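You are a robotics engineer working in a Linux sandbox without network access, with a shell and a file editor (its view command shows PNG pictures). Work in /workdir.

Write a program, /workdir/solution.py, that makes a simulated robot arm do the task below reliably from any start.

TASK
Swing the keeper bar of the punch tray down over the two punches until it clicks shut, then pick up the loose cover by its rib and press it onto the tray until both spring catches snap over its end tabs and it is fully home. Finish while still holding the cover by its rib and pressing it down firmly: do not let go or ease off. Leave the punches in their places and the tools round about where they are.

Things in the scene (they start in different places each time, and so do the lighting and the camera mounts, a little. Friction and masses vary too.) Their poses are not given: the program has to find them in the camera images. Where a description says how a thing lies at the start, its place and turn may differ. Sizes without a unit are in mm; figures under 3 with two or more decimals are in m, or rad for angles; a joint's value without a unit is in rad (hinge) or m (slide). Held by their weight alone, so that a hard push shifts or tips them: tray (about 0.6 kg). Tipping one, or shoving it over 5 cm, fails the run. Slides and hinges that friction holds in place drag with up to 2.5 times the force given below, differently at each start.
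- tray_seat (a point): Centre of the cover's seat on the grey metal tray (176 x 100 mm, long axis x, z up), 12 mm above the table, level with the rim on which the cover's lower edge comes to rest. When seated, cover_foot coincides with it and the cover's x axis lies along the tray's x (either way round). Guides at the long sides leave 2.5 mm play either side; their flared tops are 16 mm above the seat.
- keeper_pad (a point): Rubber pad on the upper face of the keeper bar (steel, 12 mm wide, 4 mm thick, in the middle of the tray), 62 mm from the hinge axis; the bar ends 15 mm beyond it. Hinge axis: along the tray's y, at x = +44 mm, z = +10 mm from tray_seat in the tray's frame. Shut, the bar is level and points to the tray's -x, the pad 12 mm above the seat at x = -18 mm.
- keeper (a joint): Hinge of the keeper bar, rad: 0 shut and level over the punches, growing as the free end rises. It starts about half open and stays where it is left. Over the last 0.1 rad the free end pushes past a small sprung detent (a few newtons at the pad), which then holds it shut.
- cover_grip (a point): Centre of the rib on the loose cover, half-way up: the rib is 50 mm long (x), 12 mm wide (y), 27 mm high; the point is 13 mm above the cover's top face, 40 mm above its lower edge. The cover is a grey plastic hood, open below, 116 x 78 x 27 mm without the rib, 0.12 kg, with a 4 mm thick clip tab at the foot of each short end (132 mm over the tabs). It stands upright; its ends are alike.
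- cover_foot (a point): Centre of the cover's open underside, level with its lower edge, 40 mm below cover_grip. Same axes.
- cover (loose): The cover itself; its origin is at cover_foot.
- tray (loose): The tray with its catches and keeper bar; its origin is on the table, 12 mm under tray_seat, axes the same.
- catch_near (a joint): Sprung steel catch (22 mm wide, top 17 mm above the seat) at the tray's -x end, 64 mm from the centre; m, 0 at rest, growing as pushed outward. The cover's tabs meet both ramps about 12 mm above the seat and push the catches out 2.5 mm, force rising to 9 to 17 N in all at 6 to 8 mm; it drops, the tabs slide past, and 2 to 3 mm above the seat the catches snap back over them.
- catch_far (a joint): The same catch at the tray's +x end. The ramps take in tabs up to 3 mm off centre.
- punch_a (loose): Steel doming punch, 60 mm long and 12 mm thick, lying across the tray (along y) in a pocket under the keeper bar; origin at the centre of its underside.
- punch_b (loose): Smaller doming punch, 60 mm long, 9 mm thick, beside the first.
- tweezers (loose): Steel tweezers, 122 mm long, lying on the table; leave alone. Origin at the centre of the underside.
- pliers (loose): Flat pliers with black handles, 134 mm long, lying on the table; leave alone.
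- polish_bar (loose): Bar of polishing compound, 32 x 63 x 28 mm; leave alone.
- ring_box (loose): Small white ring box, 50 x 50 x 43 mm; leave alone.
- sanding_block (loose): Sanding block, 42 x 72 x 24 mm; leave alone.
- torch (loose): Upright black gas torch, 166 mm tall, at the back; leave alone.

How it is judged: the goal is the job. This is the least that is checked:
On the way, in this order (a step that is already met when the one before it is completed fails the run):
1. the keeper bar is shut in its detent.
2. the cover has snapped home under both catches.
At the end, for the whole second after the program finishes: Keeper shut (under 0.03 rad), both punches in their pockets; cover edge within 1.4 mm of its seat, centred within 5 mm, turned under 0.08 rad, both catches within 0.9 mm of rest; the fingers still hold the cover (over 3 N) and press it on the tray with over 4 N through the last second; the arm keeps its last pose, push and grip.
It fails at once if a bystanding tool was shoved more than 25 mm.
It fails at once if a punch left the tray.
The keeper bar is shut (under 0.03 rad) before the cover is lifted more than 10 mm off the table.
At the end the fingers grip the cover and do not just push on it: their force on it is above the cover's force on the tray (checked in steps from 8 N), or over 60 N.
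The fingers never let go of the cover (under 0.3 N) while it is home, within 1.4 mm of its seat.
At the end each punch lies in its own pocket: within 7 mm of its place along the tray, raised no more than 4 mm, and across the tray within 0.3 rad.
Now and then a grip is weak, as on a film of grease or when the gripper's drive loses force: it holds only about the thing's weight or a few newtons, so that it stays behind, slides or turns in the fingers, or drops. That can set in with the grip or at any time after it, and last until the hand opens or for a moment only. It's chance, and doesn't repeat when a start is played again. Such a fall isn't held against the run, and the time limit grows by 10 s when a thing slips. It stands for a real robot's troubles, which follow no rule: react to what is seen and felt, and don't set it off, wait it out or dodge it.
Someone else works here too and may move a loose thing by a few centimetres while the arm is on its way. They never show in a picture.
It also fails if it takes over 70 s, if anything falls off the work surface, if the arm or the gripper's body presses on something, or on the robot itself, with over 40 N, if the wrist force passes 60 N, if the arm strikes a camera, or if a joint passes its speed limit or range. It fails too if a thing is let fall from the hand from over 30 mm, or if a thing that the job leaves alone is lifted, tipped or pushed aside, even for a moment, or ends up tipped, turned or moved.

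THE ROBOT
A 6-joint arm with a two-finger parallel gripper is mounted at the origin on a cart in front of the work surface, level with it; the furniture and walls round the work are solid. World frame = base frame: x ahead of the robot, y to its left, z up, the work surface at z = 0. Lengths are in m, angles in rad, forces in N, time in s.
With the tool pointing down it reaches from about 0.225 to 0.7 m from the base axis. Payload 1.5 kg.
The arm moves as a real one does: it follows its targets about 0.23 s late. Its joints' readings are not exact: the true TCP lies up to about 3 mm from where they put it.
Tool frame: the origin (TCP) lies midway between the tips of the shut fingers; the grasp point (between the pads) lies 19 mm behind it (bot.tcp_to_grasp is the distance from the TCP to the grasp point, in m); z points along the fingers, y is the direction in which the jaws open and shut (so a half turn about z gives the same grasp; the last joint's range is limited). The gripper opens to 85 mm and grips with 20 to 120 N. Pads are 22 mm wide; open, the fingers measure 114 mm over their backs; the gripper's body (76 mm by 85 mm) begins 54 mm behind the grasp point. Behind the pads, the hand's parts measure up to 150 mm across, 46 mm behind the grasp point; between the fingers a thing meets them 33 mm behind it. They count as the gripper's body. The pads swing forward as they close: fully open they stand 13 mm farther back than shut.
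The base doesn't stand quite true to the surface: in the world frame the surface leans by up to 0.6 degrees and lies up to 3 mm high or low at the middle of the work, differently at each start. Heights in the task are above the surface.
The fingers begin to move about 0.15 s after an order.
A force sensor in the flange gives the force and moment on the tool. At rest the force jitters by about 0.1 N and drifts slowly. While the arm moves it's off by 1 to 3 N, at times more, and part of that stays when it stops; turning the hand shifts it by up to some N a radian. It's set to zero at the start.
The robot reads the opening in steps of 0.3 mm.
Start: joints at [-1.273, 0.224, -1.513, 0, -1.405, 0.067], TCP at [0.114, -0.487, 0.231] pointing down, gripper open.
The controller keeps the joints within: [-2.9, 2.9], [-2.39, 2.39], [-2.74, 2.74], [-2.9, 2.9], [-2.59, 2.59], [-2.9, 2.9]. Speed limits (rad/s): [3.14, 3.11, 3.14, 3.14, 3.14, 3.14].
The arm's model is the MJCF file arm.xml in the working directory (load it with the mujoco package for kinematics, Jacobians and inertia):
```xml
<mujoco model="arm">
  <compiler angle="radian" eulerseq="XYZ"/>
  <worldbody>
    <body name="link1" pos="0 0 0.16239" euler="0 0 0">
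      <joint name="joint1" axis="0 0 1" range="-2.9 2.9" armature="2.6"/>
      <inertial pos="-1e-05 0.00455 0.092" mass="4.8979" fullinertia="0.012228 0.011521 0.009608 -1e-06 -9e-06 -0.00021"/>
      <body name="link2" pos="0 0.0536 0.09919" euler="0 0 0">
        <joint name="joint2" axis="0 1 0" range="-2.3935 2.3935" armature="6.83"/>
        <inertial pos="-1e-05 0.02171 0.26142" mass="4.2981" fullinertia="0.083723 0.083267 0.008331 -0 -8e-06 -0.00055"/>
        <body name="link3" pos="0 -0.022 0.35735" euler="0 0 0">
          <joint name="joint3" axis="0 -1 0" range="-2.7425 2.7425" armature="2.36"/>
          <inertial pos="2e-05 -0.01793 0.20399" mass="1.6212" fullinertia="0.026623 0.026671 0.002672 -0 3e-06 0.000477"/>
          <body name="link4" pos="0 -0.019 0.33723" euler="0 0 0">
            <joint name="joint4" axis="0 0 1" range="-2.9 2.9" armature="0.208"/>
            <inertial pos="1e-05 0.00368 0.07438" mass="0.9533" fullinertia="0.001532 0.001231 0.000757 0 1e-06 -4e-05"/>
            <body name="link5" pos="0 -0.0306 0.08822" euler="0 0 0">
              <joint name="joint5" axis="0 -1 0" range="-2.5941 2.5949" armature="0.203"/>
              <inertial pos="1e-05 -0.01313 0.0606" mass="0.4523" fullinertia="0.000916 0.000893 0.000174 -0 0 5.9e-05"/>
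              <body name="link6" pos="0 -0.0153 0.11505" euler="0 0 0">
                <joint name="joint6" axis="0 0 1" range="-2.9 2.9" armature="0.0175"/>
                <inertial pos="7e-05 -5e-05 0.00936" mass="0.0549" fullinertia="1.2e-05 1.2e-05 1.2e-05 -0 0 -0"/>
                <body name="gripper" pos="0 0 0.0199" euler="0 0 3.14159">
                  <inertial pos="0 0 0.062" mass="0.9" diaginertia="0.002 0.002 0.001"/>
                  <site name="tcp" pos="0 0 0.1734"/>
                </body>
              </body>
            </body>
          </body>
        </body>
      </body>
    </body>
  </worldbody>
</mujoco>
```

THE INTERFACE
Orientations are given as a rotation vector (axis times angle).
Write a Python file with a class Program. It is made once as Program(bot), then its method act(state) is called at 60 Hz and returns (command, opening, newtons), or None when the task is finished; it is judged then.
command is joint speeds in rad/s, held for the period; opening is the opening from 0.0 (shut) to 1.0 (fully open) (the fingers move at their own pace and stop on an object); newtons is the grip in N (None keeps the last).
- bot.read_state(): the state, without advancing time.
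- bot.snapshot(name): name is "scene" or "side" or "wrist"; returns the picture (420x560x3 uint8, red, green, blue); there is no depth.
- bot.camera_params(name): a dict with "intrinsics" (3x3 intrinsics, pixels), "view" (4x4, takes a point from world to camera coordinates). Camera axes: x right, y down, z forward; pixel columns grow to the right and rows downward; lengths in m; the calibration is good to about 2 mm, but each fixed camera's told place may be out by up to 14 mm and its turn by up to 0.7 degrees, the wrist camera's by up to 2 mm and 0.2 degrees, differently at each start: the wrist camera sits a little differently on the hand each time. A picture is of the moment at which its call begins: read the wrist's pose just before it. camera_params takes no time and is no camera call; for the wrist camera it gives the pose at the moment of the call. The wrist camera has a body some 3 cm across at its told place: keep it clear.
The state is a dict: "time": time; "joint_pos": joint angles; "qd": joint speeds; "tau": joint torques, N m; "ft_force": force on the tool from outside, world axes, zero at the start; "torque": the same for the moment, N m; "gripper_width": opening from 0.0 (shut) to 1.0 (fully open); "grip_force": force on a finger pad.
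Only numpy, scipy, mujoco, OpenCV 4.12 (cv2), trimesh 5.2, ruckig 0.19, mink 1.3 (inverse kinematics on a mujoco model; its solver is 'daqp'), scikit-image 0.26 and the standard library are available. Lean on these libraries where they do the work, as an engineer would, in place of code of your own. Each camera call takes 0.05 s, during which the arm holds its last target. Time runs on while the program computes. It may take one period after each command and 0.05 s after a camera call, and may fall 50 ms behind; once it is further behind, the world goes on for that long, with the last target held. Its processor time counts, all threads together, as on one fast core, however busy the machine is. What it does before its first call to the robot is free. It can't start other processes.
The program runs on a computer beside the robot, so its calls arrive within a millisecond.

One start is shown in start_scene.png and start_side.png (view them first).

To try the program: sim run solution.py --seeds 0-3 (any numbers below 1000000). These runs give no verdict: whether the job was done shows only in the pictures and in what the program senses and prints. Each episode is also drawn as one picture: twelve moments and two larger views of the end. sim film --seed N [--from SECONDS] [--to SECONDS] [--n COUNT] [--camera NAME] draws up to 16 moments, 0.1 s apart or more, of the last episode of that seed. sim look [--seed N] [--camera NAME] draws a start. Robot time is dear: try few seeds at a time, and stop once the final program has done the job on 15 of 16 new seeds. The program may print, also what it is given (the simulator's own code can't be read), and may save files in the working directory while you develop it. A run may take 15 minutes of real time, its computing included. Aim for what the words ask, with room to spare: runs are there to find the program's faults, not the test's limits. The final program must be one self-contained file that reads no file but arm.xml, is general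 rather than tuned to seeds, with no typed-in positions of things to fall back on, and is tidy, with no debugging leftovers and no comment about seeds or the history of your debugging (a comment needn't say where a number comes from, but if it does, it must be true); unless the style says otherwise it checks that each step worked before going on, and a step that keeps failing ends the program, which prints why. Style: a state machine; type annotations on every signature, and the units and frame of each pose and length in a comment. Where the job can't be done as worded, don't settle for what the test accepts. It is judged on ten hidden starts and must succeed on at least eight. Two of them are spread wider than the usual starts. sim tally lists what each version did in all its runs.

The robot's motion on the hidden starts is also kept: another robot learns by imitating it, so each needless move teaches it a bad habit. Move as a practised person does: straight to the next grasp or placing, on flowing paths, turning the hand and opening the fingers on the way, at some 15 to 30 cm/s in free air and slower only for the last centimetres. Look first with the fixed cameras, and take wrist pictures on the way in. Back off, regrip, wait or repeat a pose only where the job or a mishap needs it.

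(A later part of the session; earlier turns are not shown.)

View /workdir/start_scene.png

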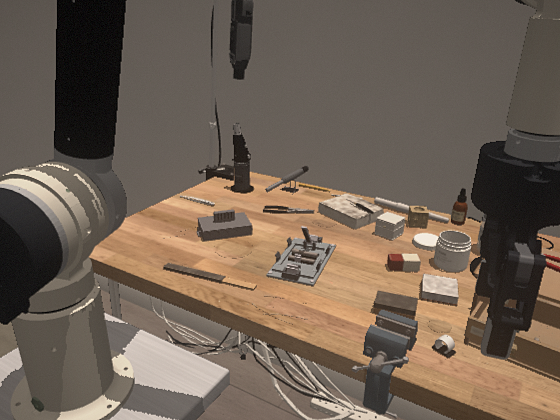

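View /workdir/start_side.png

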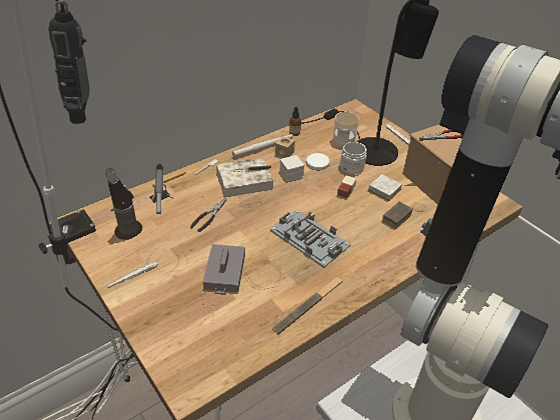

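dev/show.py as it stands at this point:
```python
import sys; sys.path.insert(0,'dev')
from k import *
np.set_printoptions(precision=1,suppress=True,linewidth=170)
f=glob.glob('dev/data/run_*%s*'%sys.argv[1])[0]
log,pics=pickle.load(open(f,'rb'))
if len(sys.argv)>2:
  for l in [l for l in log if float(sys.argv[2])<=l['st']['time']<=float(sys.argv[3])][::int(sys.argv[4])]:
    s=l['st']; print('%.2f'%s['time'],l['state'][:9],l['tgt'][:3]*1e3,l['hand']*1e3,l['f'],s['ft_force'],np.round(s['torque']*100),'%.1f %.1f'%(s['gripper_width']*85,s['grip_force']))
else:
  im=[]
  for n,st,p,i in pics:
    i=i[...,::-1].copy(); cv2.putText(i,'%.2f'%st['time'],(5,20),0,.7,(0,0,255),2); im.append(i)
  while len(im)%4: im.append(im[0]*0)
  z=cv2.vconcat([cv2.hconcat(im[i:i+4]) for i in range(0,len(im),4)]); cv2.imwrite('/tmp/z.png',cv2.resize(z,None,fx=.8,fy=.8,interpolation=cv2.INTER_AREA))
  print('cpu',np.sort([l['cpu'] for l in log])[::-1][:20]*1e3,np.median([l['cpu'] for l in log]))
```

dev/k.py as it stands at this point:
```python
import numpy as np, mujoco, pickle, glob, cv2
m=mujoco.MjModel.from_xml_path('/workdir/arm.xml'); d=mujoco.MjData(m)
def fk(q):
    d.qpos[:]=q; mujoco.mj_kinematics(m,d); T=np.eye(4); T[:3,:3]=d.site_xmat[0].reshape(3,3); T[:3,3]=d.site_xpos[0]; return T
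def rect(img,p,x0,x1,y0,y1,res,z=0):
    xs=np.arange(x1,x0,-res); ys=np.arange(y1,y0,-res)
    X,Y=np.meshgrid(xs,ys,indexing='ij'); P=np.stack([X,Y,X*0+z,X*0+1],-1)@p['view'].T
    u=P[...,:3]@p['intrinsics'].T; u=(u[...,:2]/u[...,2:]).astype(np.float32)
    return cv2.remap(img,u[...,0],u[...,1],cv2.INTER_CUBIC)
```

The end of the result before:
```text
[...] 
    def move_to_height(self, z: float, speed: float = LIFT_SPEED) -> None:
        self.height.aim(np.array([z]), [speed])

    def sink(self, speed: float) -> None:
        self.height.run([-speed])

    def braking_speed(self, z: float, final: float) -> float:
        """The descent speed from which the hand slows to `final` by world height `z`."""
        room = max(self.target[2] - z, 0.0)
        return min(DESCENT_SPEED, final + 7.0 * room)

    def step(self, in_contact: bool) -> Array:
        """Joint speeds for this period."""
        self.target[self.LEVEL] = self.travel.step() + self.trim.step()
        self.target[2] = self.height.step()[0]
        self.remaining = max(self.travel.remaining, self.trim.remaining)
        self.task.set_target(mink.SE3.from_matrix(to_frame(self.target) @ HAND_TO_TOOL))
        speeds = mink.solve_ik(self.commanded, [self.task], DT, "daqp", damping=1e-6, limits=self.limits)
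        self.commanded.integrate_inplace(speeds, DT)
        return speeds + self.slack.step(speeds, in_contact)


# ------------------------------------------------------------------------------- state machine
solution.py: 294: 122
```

```bash
cd /workdir; python dev/show.py 84235070 7.7 10.2 4 | cut -c1-140; python - <<'E'
import sys; sys.path.insert(0,'dev')
from k import *
log,pics=pickle.load(open(glob.glob('dev/data/run_*84235070*')[0],'rb')); p=None
for l in log:
    if l['st']['time']<14 and (p is None or np.any(p!=np.r_[l['tray'],l['held'][:3,3]])): p=np.r_[l['tray'],l['held'][:3,3]]; print(round(l['st']['time'],2),np.round(p[[0,1,2,5,6,7,8]]*1e3,1))
P=[p for p in pics if 4<p[1]['time']<13.5]; print([p[1]['time'] for p in P])
im=[cv2.resize(p[3][40:330,150:420,::-1],None,fx=1.8,fy=1.8,interpolation=cv2.INTER_CUBIC) for p in P[:1]+P[-3:]]
cv2.imwrite('/tmp/z.png',cv2.hconcat(im))
E
```

View /tmp/z.png

View /workdir/pics/film_42_51.png

```text
7.70 CARRY [564.1 -77.6  84.5] [560.8 -34.4  94.4  -1.   -5.8  71.3] [-0.1] [1.3 0.9 0.4] [-7.  4.  5.] 10.6 79.3
7.77 CARRY [565.6 -82.8  76.3] [562.6 -47.3  93.9  -1.   -7.1  22.3] [-0.] [0.7 0.1 0.2] [-8.  0.  3.] 10.6 79.3
7.83 SNAP [567.1 -85.2  67.7] [563.6 -58.7  92.   -0.8  -6.  -25.4] [0.] [ 1.1  1.4 -0.9] [-11.  -2.   3.] 10.6 79.3
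7.95 SNAP [567.7 -85.9  59.9] [565.2 -73.   83.5  -0.6  -3.4 -91.3] [-0.5] [ 0.4 -0.2 -0.8] [-11.   1.   3.] 10.6 79.3
8.02 SNAP [567.7 -85.9  55.6] [ 566.3  -77.8   77.4   -0.5   -3.5 -115.3] [-0.1] [-0.1  0.  -0.7] [-8. -1.  1.] 10.6 79.3
8.08 SNAP [567.7 -85.9  54.6] [ 567.2  -81.    70.5   -0.5   -3.  -131.3] [-0.4] [-0.5 -0.2 -1.1] [-8. -0.  0.] 10.6 79.3
8.20 SNAP [567.7 -85.9  54.4] [ 568.6  -83.9   61.1   -0.4   -2.8 -145.9] [-0.9] [ 0.5  0.2 -1.7] [-6.  1.  1.] 10.6 79.3
8.27 SNAP [567.7 -85.9  53.4] [ 569.1  -84.7   58.3   -0.4   -3.2 -150. ] [-0.3] [ 0.7 -0.  -1. ] [-4.  1.  2.] 10.6 79.3
8.33 SNAP [567.7 -85.9  52.3] [ 569.5  -85.2   57.    -0.3   -4.  -152.3] [2.] [-0.4  0.4  2.3] [ 0. -7.  3.] 10.6 79.5
8.40 SNAP [567.7 -85.9  51.2] [ 570.1  -85.5   56.5   -0.3   -5.6 -153.5] [6.3] [-1.   0.9  5.8] [  3. -17.   4.] 10.6 80.1
8.47 SNAP [567.7 -85.9  50.2] [ 570.5  -85.8   56.    -0.2   -6.8 -154.3] [9.1] [-1.8  1.4  8.9] [  7. -23.   6.] 10.6 80.7
8.53 SNAP [567.7 -85.9  49.2] [ 570.7  -85.9   55.6   -0.2   -7.5 -154.7] [13.4] [-3.   1.8 13. ] [  3. -28.   3.] 10.6 81.2
8.60 SNAP [567.7 -85.9  48.3] [ 571.   -85.9   55.3   -0.1   -8.5 -154.9] [16.5] [-3.5  1.9 16.1] [  4. -30.   6.] 10.6 81.6
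8.67 SNAP [567.7 -85.9  47.6] [ 571.4  -86.    55.    -0.1   -9.6 -155.1] [19.5] [-4.5  1.9 19.1] [  1. -33.   5.] 10.6 82.0
8.73 SNAP [567.7 -85.9  47.1] [ 571.8  -86.1   54.7   -0.   -10.6 -155.1] [22.4] [-4.8  2.1 22.2] [  1. -37.   5.] 10.6 82.4
8.80 SNAP [567.7 -85.9  46.5] [ 572.6  -86.2   54.2    0.1  -13.  -155.3] [17.] [-2.   0.5 18.5] [-14. -59.   1.] 10.6 82.1
8.87 SNAP [567.7 -85.9  45.9] [ 572.6  -86.2   53.6    0.1  -12.6 -155.4] [18.6] [-3.3  0.  16.4] [-13. -32.   1.] 10.6 82.0
8.93 SNAP [567.7 -85.9  45.3] [ 572.4  -86.2   53.     0.1  -11.9 -155.4] [21.1] [-4.   0.6 19.2] [-11. -43.   1.] 10.6 82.4
9.00 SNAP [567.7 -85.9  44.7] [ 572.4  -86.2   52.4    0.   -11.9 -155.5] [22.] [-3.9  0.9 21.9] [-11. -54.   1.] 10.6 82.9
9.07 SNAP [567.7 -85.9  44.1] [ 572.3  -86.2   51.8    0.   -11.6 -155.4] [19.6] [-3.8  1.9 19.4] [ -9. -43.   2.] 10.6 82.9
9.13 SNAP [567.7 -85.9  43.5] [ 572.4  -86.2   51.4    0.   -12.  -155.5] [20.8] [-3.6  1.4 20.9] [-16. -40.   0.] 10.6 82.9
9.20 SNAP [567.7 -85.9  42.9] [ 572.4  -86.2   50.7    0.   -11.7 -155.5] [21.2] [-3.7  0.9 18.7] [-12. -28.   2.] 10.6 82.9
9.27 CENTRE [567.7 -85.9  42.4] [ 572.3  -86.2   50.4   -0.   -11.6 -155.4] [26.2] [-4.2  1.8 26.7] [ -1. -14.   4.] 10.6 84.0
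9.33 CENTRE [567.7 -85.9  42.2] [ 572.4  -86.2   50.3   -0.   -11.7 -155.4] [28.6] [-5.5  1.5 28.3] [1. 4. 3.] 10.6 84.2
9.40 CENTRE [567.7 -85.9  42. ] [ 572.6  -86.2   50.3   -0.   -12.2 -155.4] [32.1] [-5.9  1.6 31.8] [-0. 17.  2.] 10.6 84.6
9.47 CENTRE [567.7 -85.9  41.8] [ 572.7  -86.2   50.3    0.   -12.5 -155.4] [34.5] [-6.5  2.  33.9] [ 1. 27.  2.] 10.6 84.9
9.53 CENTRE [567.7 -85.9  41.6] [ 572.7  -86.2   50.3    0.   -12.7 -155.4] [36.2] [-7.4  1.9 35.6] [ 2. 37.  3.] 10.6 85.2
9.60 CENTRE [567.7 -85.9  41.4] [ 572.8  -86.3   50.2    0.   -12.8 -155.4] [38.2] [-7.9  1.9 37.6] [ 3. 45.  2.] 10.6 85.5
9.67 CENTRE [567.7 -85.9  41.2] [ 572.9  -86.3   50.2    0.   -13.1 -155.4] [39.7] [-8.2  2.1 39. ] [ 3. 51.  2.] 10.6 85.7
9.73 CENTRE [567.7 -85.9  41. ] [ 572.9  -86.3   50.2    0.   -13.2 -155.4] [41.] [-8.9  2.2 40.5] [ 5. 60.  1.] 10.6 85.9
9.80 CENTRE [567.7 -85.9  40.8] [ 573.   -86.3   50.2    0.   -13.4 -155.4] [42.6] [-8.7  2.2 42.3] [ 3. 62.  2.] 10.6 86.1
9.87 CENTRE [567.7 -85.9  40.6] [ 573.   -86.3   50.2    0.   -13.5 -155.4] [43.7] [-9.3  2.1 43.2] [ 6. 70.  2.] 10.6 86.3
9.93 CENTRE [567.7 -85.9  40.4] [ 573.   -86.3   50.2    0.   -13.5 -155.4] [45.3] [-9.6  2.1 44.8] [ 6. 76.  2.] 10.6 86.5
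10.05 CENTRE [567.7 -85.9  40.4] [ 573.2  -86.3   50.2    0.   -13.9 -155.3] [47.6] [-9.9  2.2 47. ] [ 7. 85.  2.] 10.6 86.8
10.12 CENTRE [567.7 -85.9  41.2] [ 573.2  -86.3   50.2    0.   -13.9 -155.4] [48.7] [-10.3   2.4  47.9] [ 8. 90.  1.] 10.6 87.0
10.18 CENTRE [567.7 -85.9  42.1] [ 573.2  -86.3   50.2    0.   -13.9 -155.4] [48.2] [-10.2   2.3  47.5] [ 9. 91.  2.] 10.6 87.0
0.0 [ 555.   -81.     0.  -130.9    0.     0.     0. ]
2.3 [ 567.4  -85.5   -1.  -154.7    0.     0.     0. ]
2.87 [ 567.4  -86.5   -0.6 -157.3    0.     0.     0. ]
6.32 [ 5.674e+02 -8.650e+01 -6.000e-01 -1.573e+02 -3.000e-01  1.200e+00
 -3.030e+01]
6.75 [ 5.674e+02 -8.650e+01 -6.000e-01 -1.573e+02 -2.000e-01 -7.000e-01
 -3.030e+01]
8.08 [ 5.670e+02 -8.640e+01 -1.000e-01 -1.573e+02 -2.000e-01 -7.000e-01
 -3.030e+01]
9.97 [ 5.668e+02 -8.660e+01 -0.000e+00 -1.570e+02 -2.000e-01 -7.000e-01
 -3.030e+01]
13.42 [ 5.668e+02 -8.660e+01 -1.000e-01 -1.570e+02 -2.000e-01 -7.000e-01
 -3.030e+01]
[4.5167, 4.9, 5.45, 6.75, 7.4167, 7.8333, 8.0833, 9.9667, 13.4167]
```

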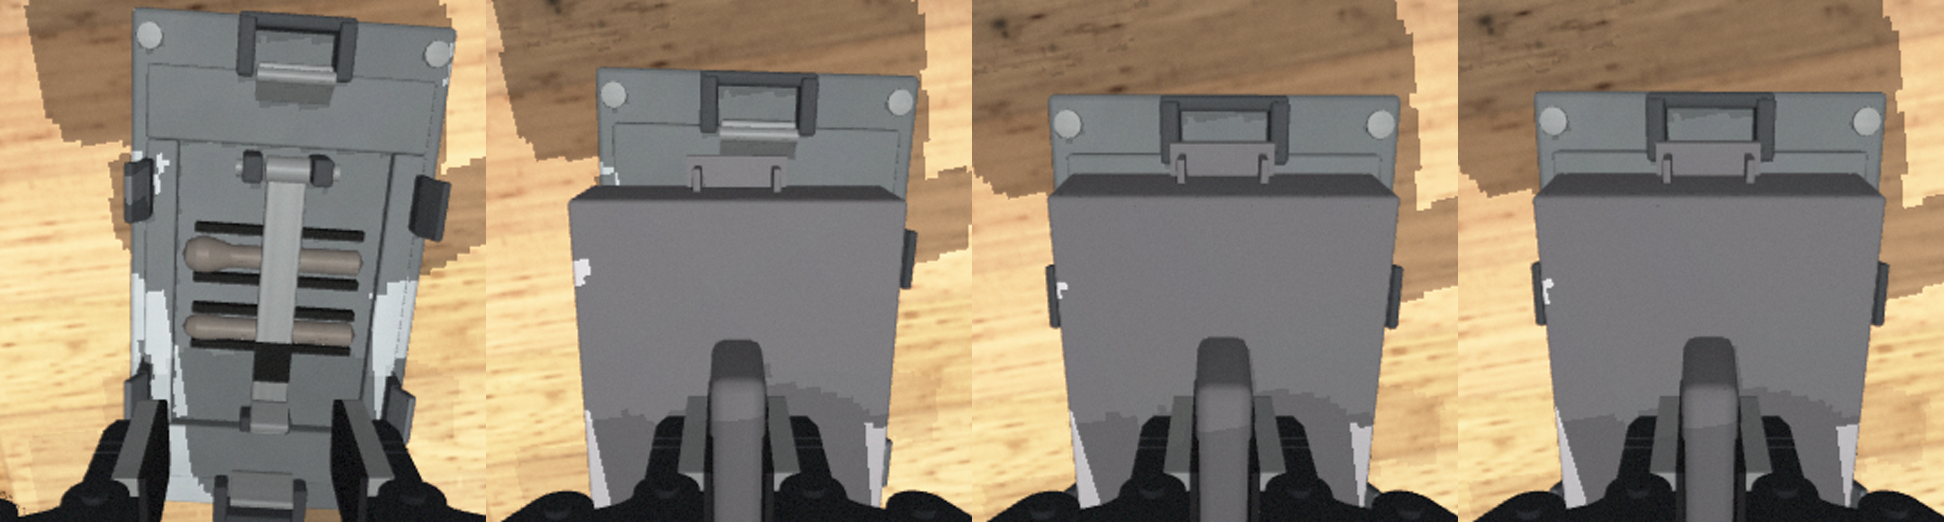

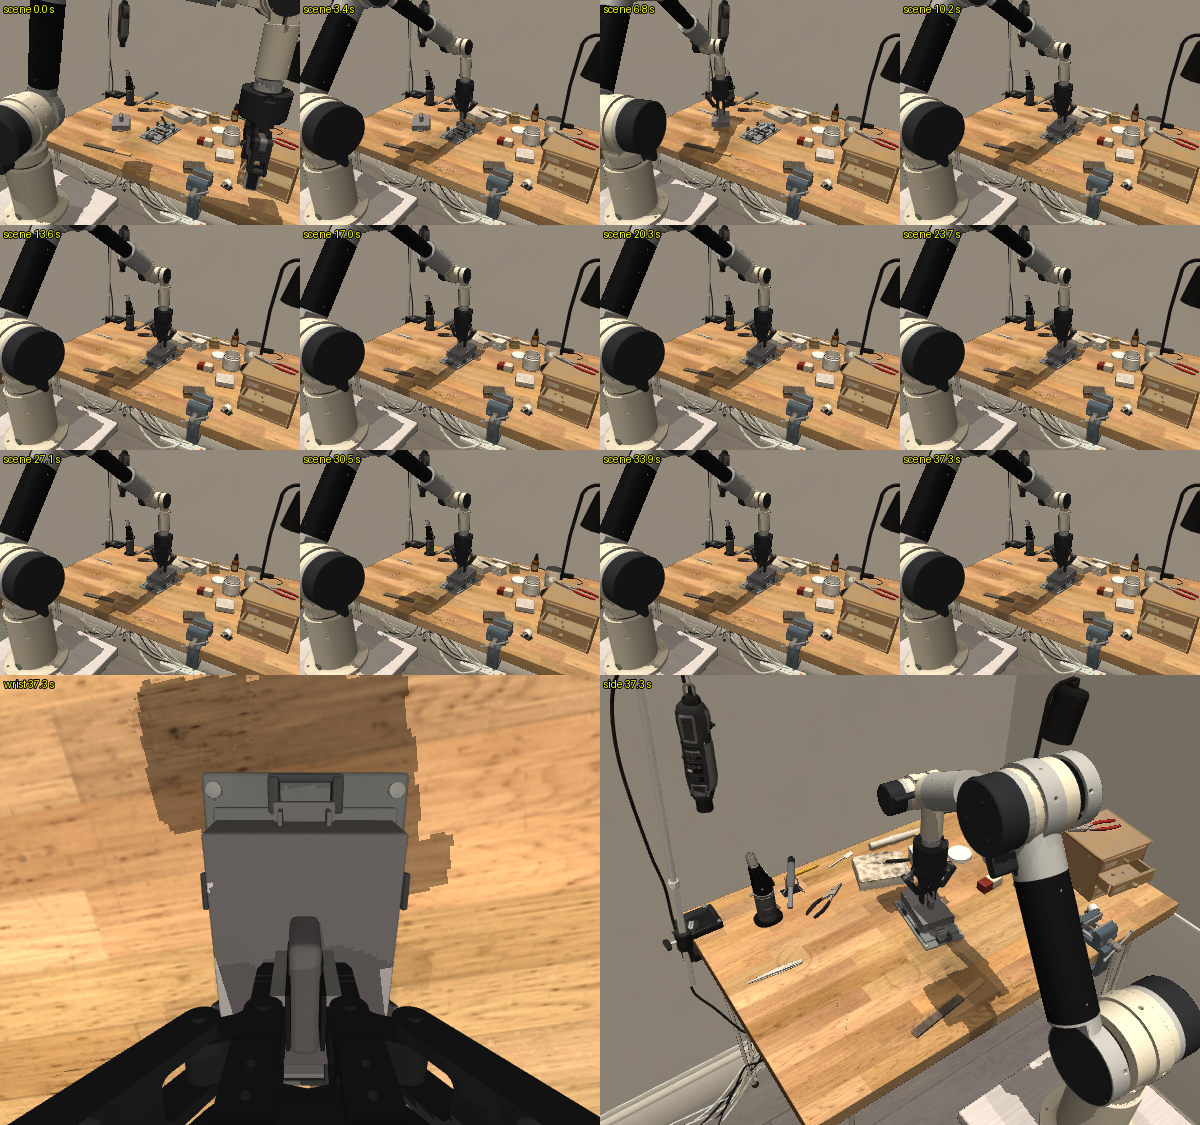

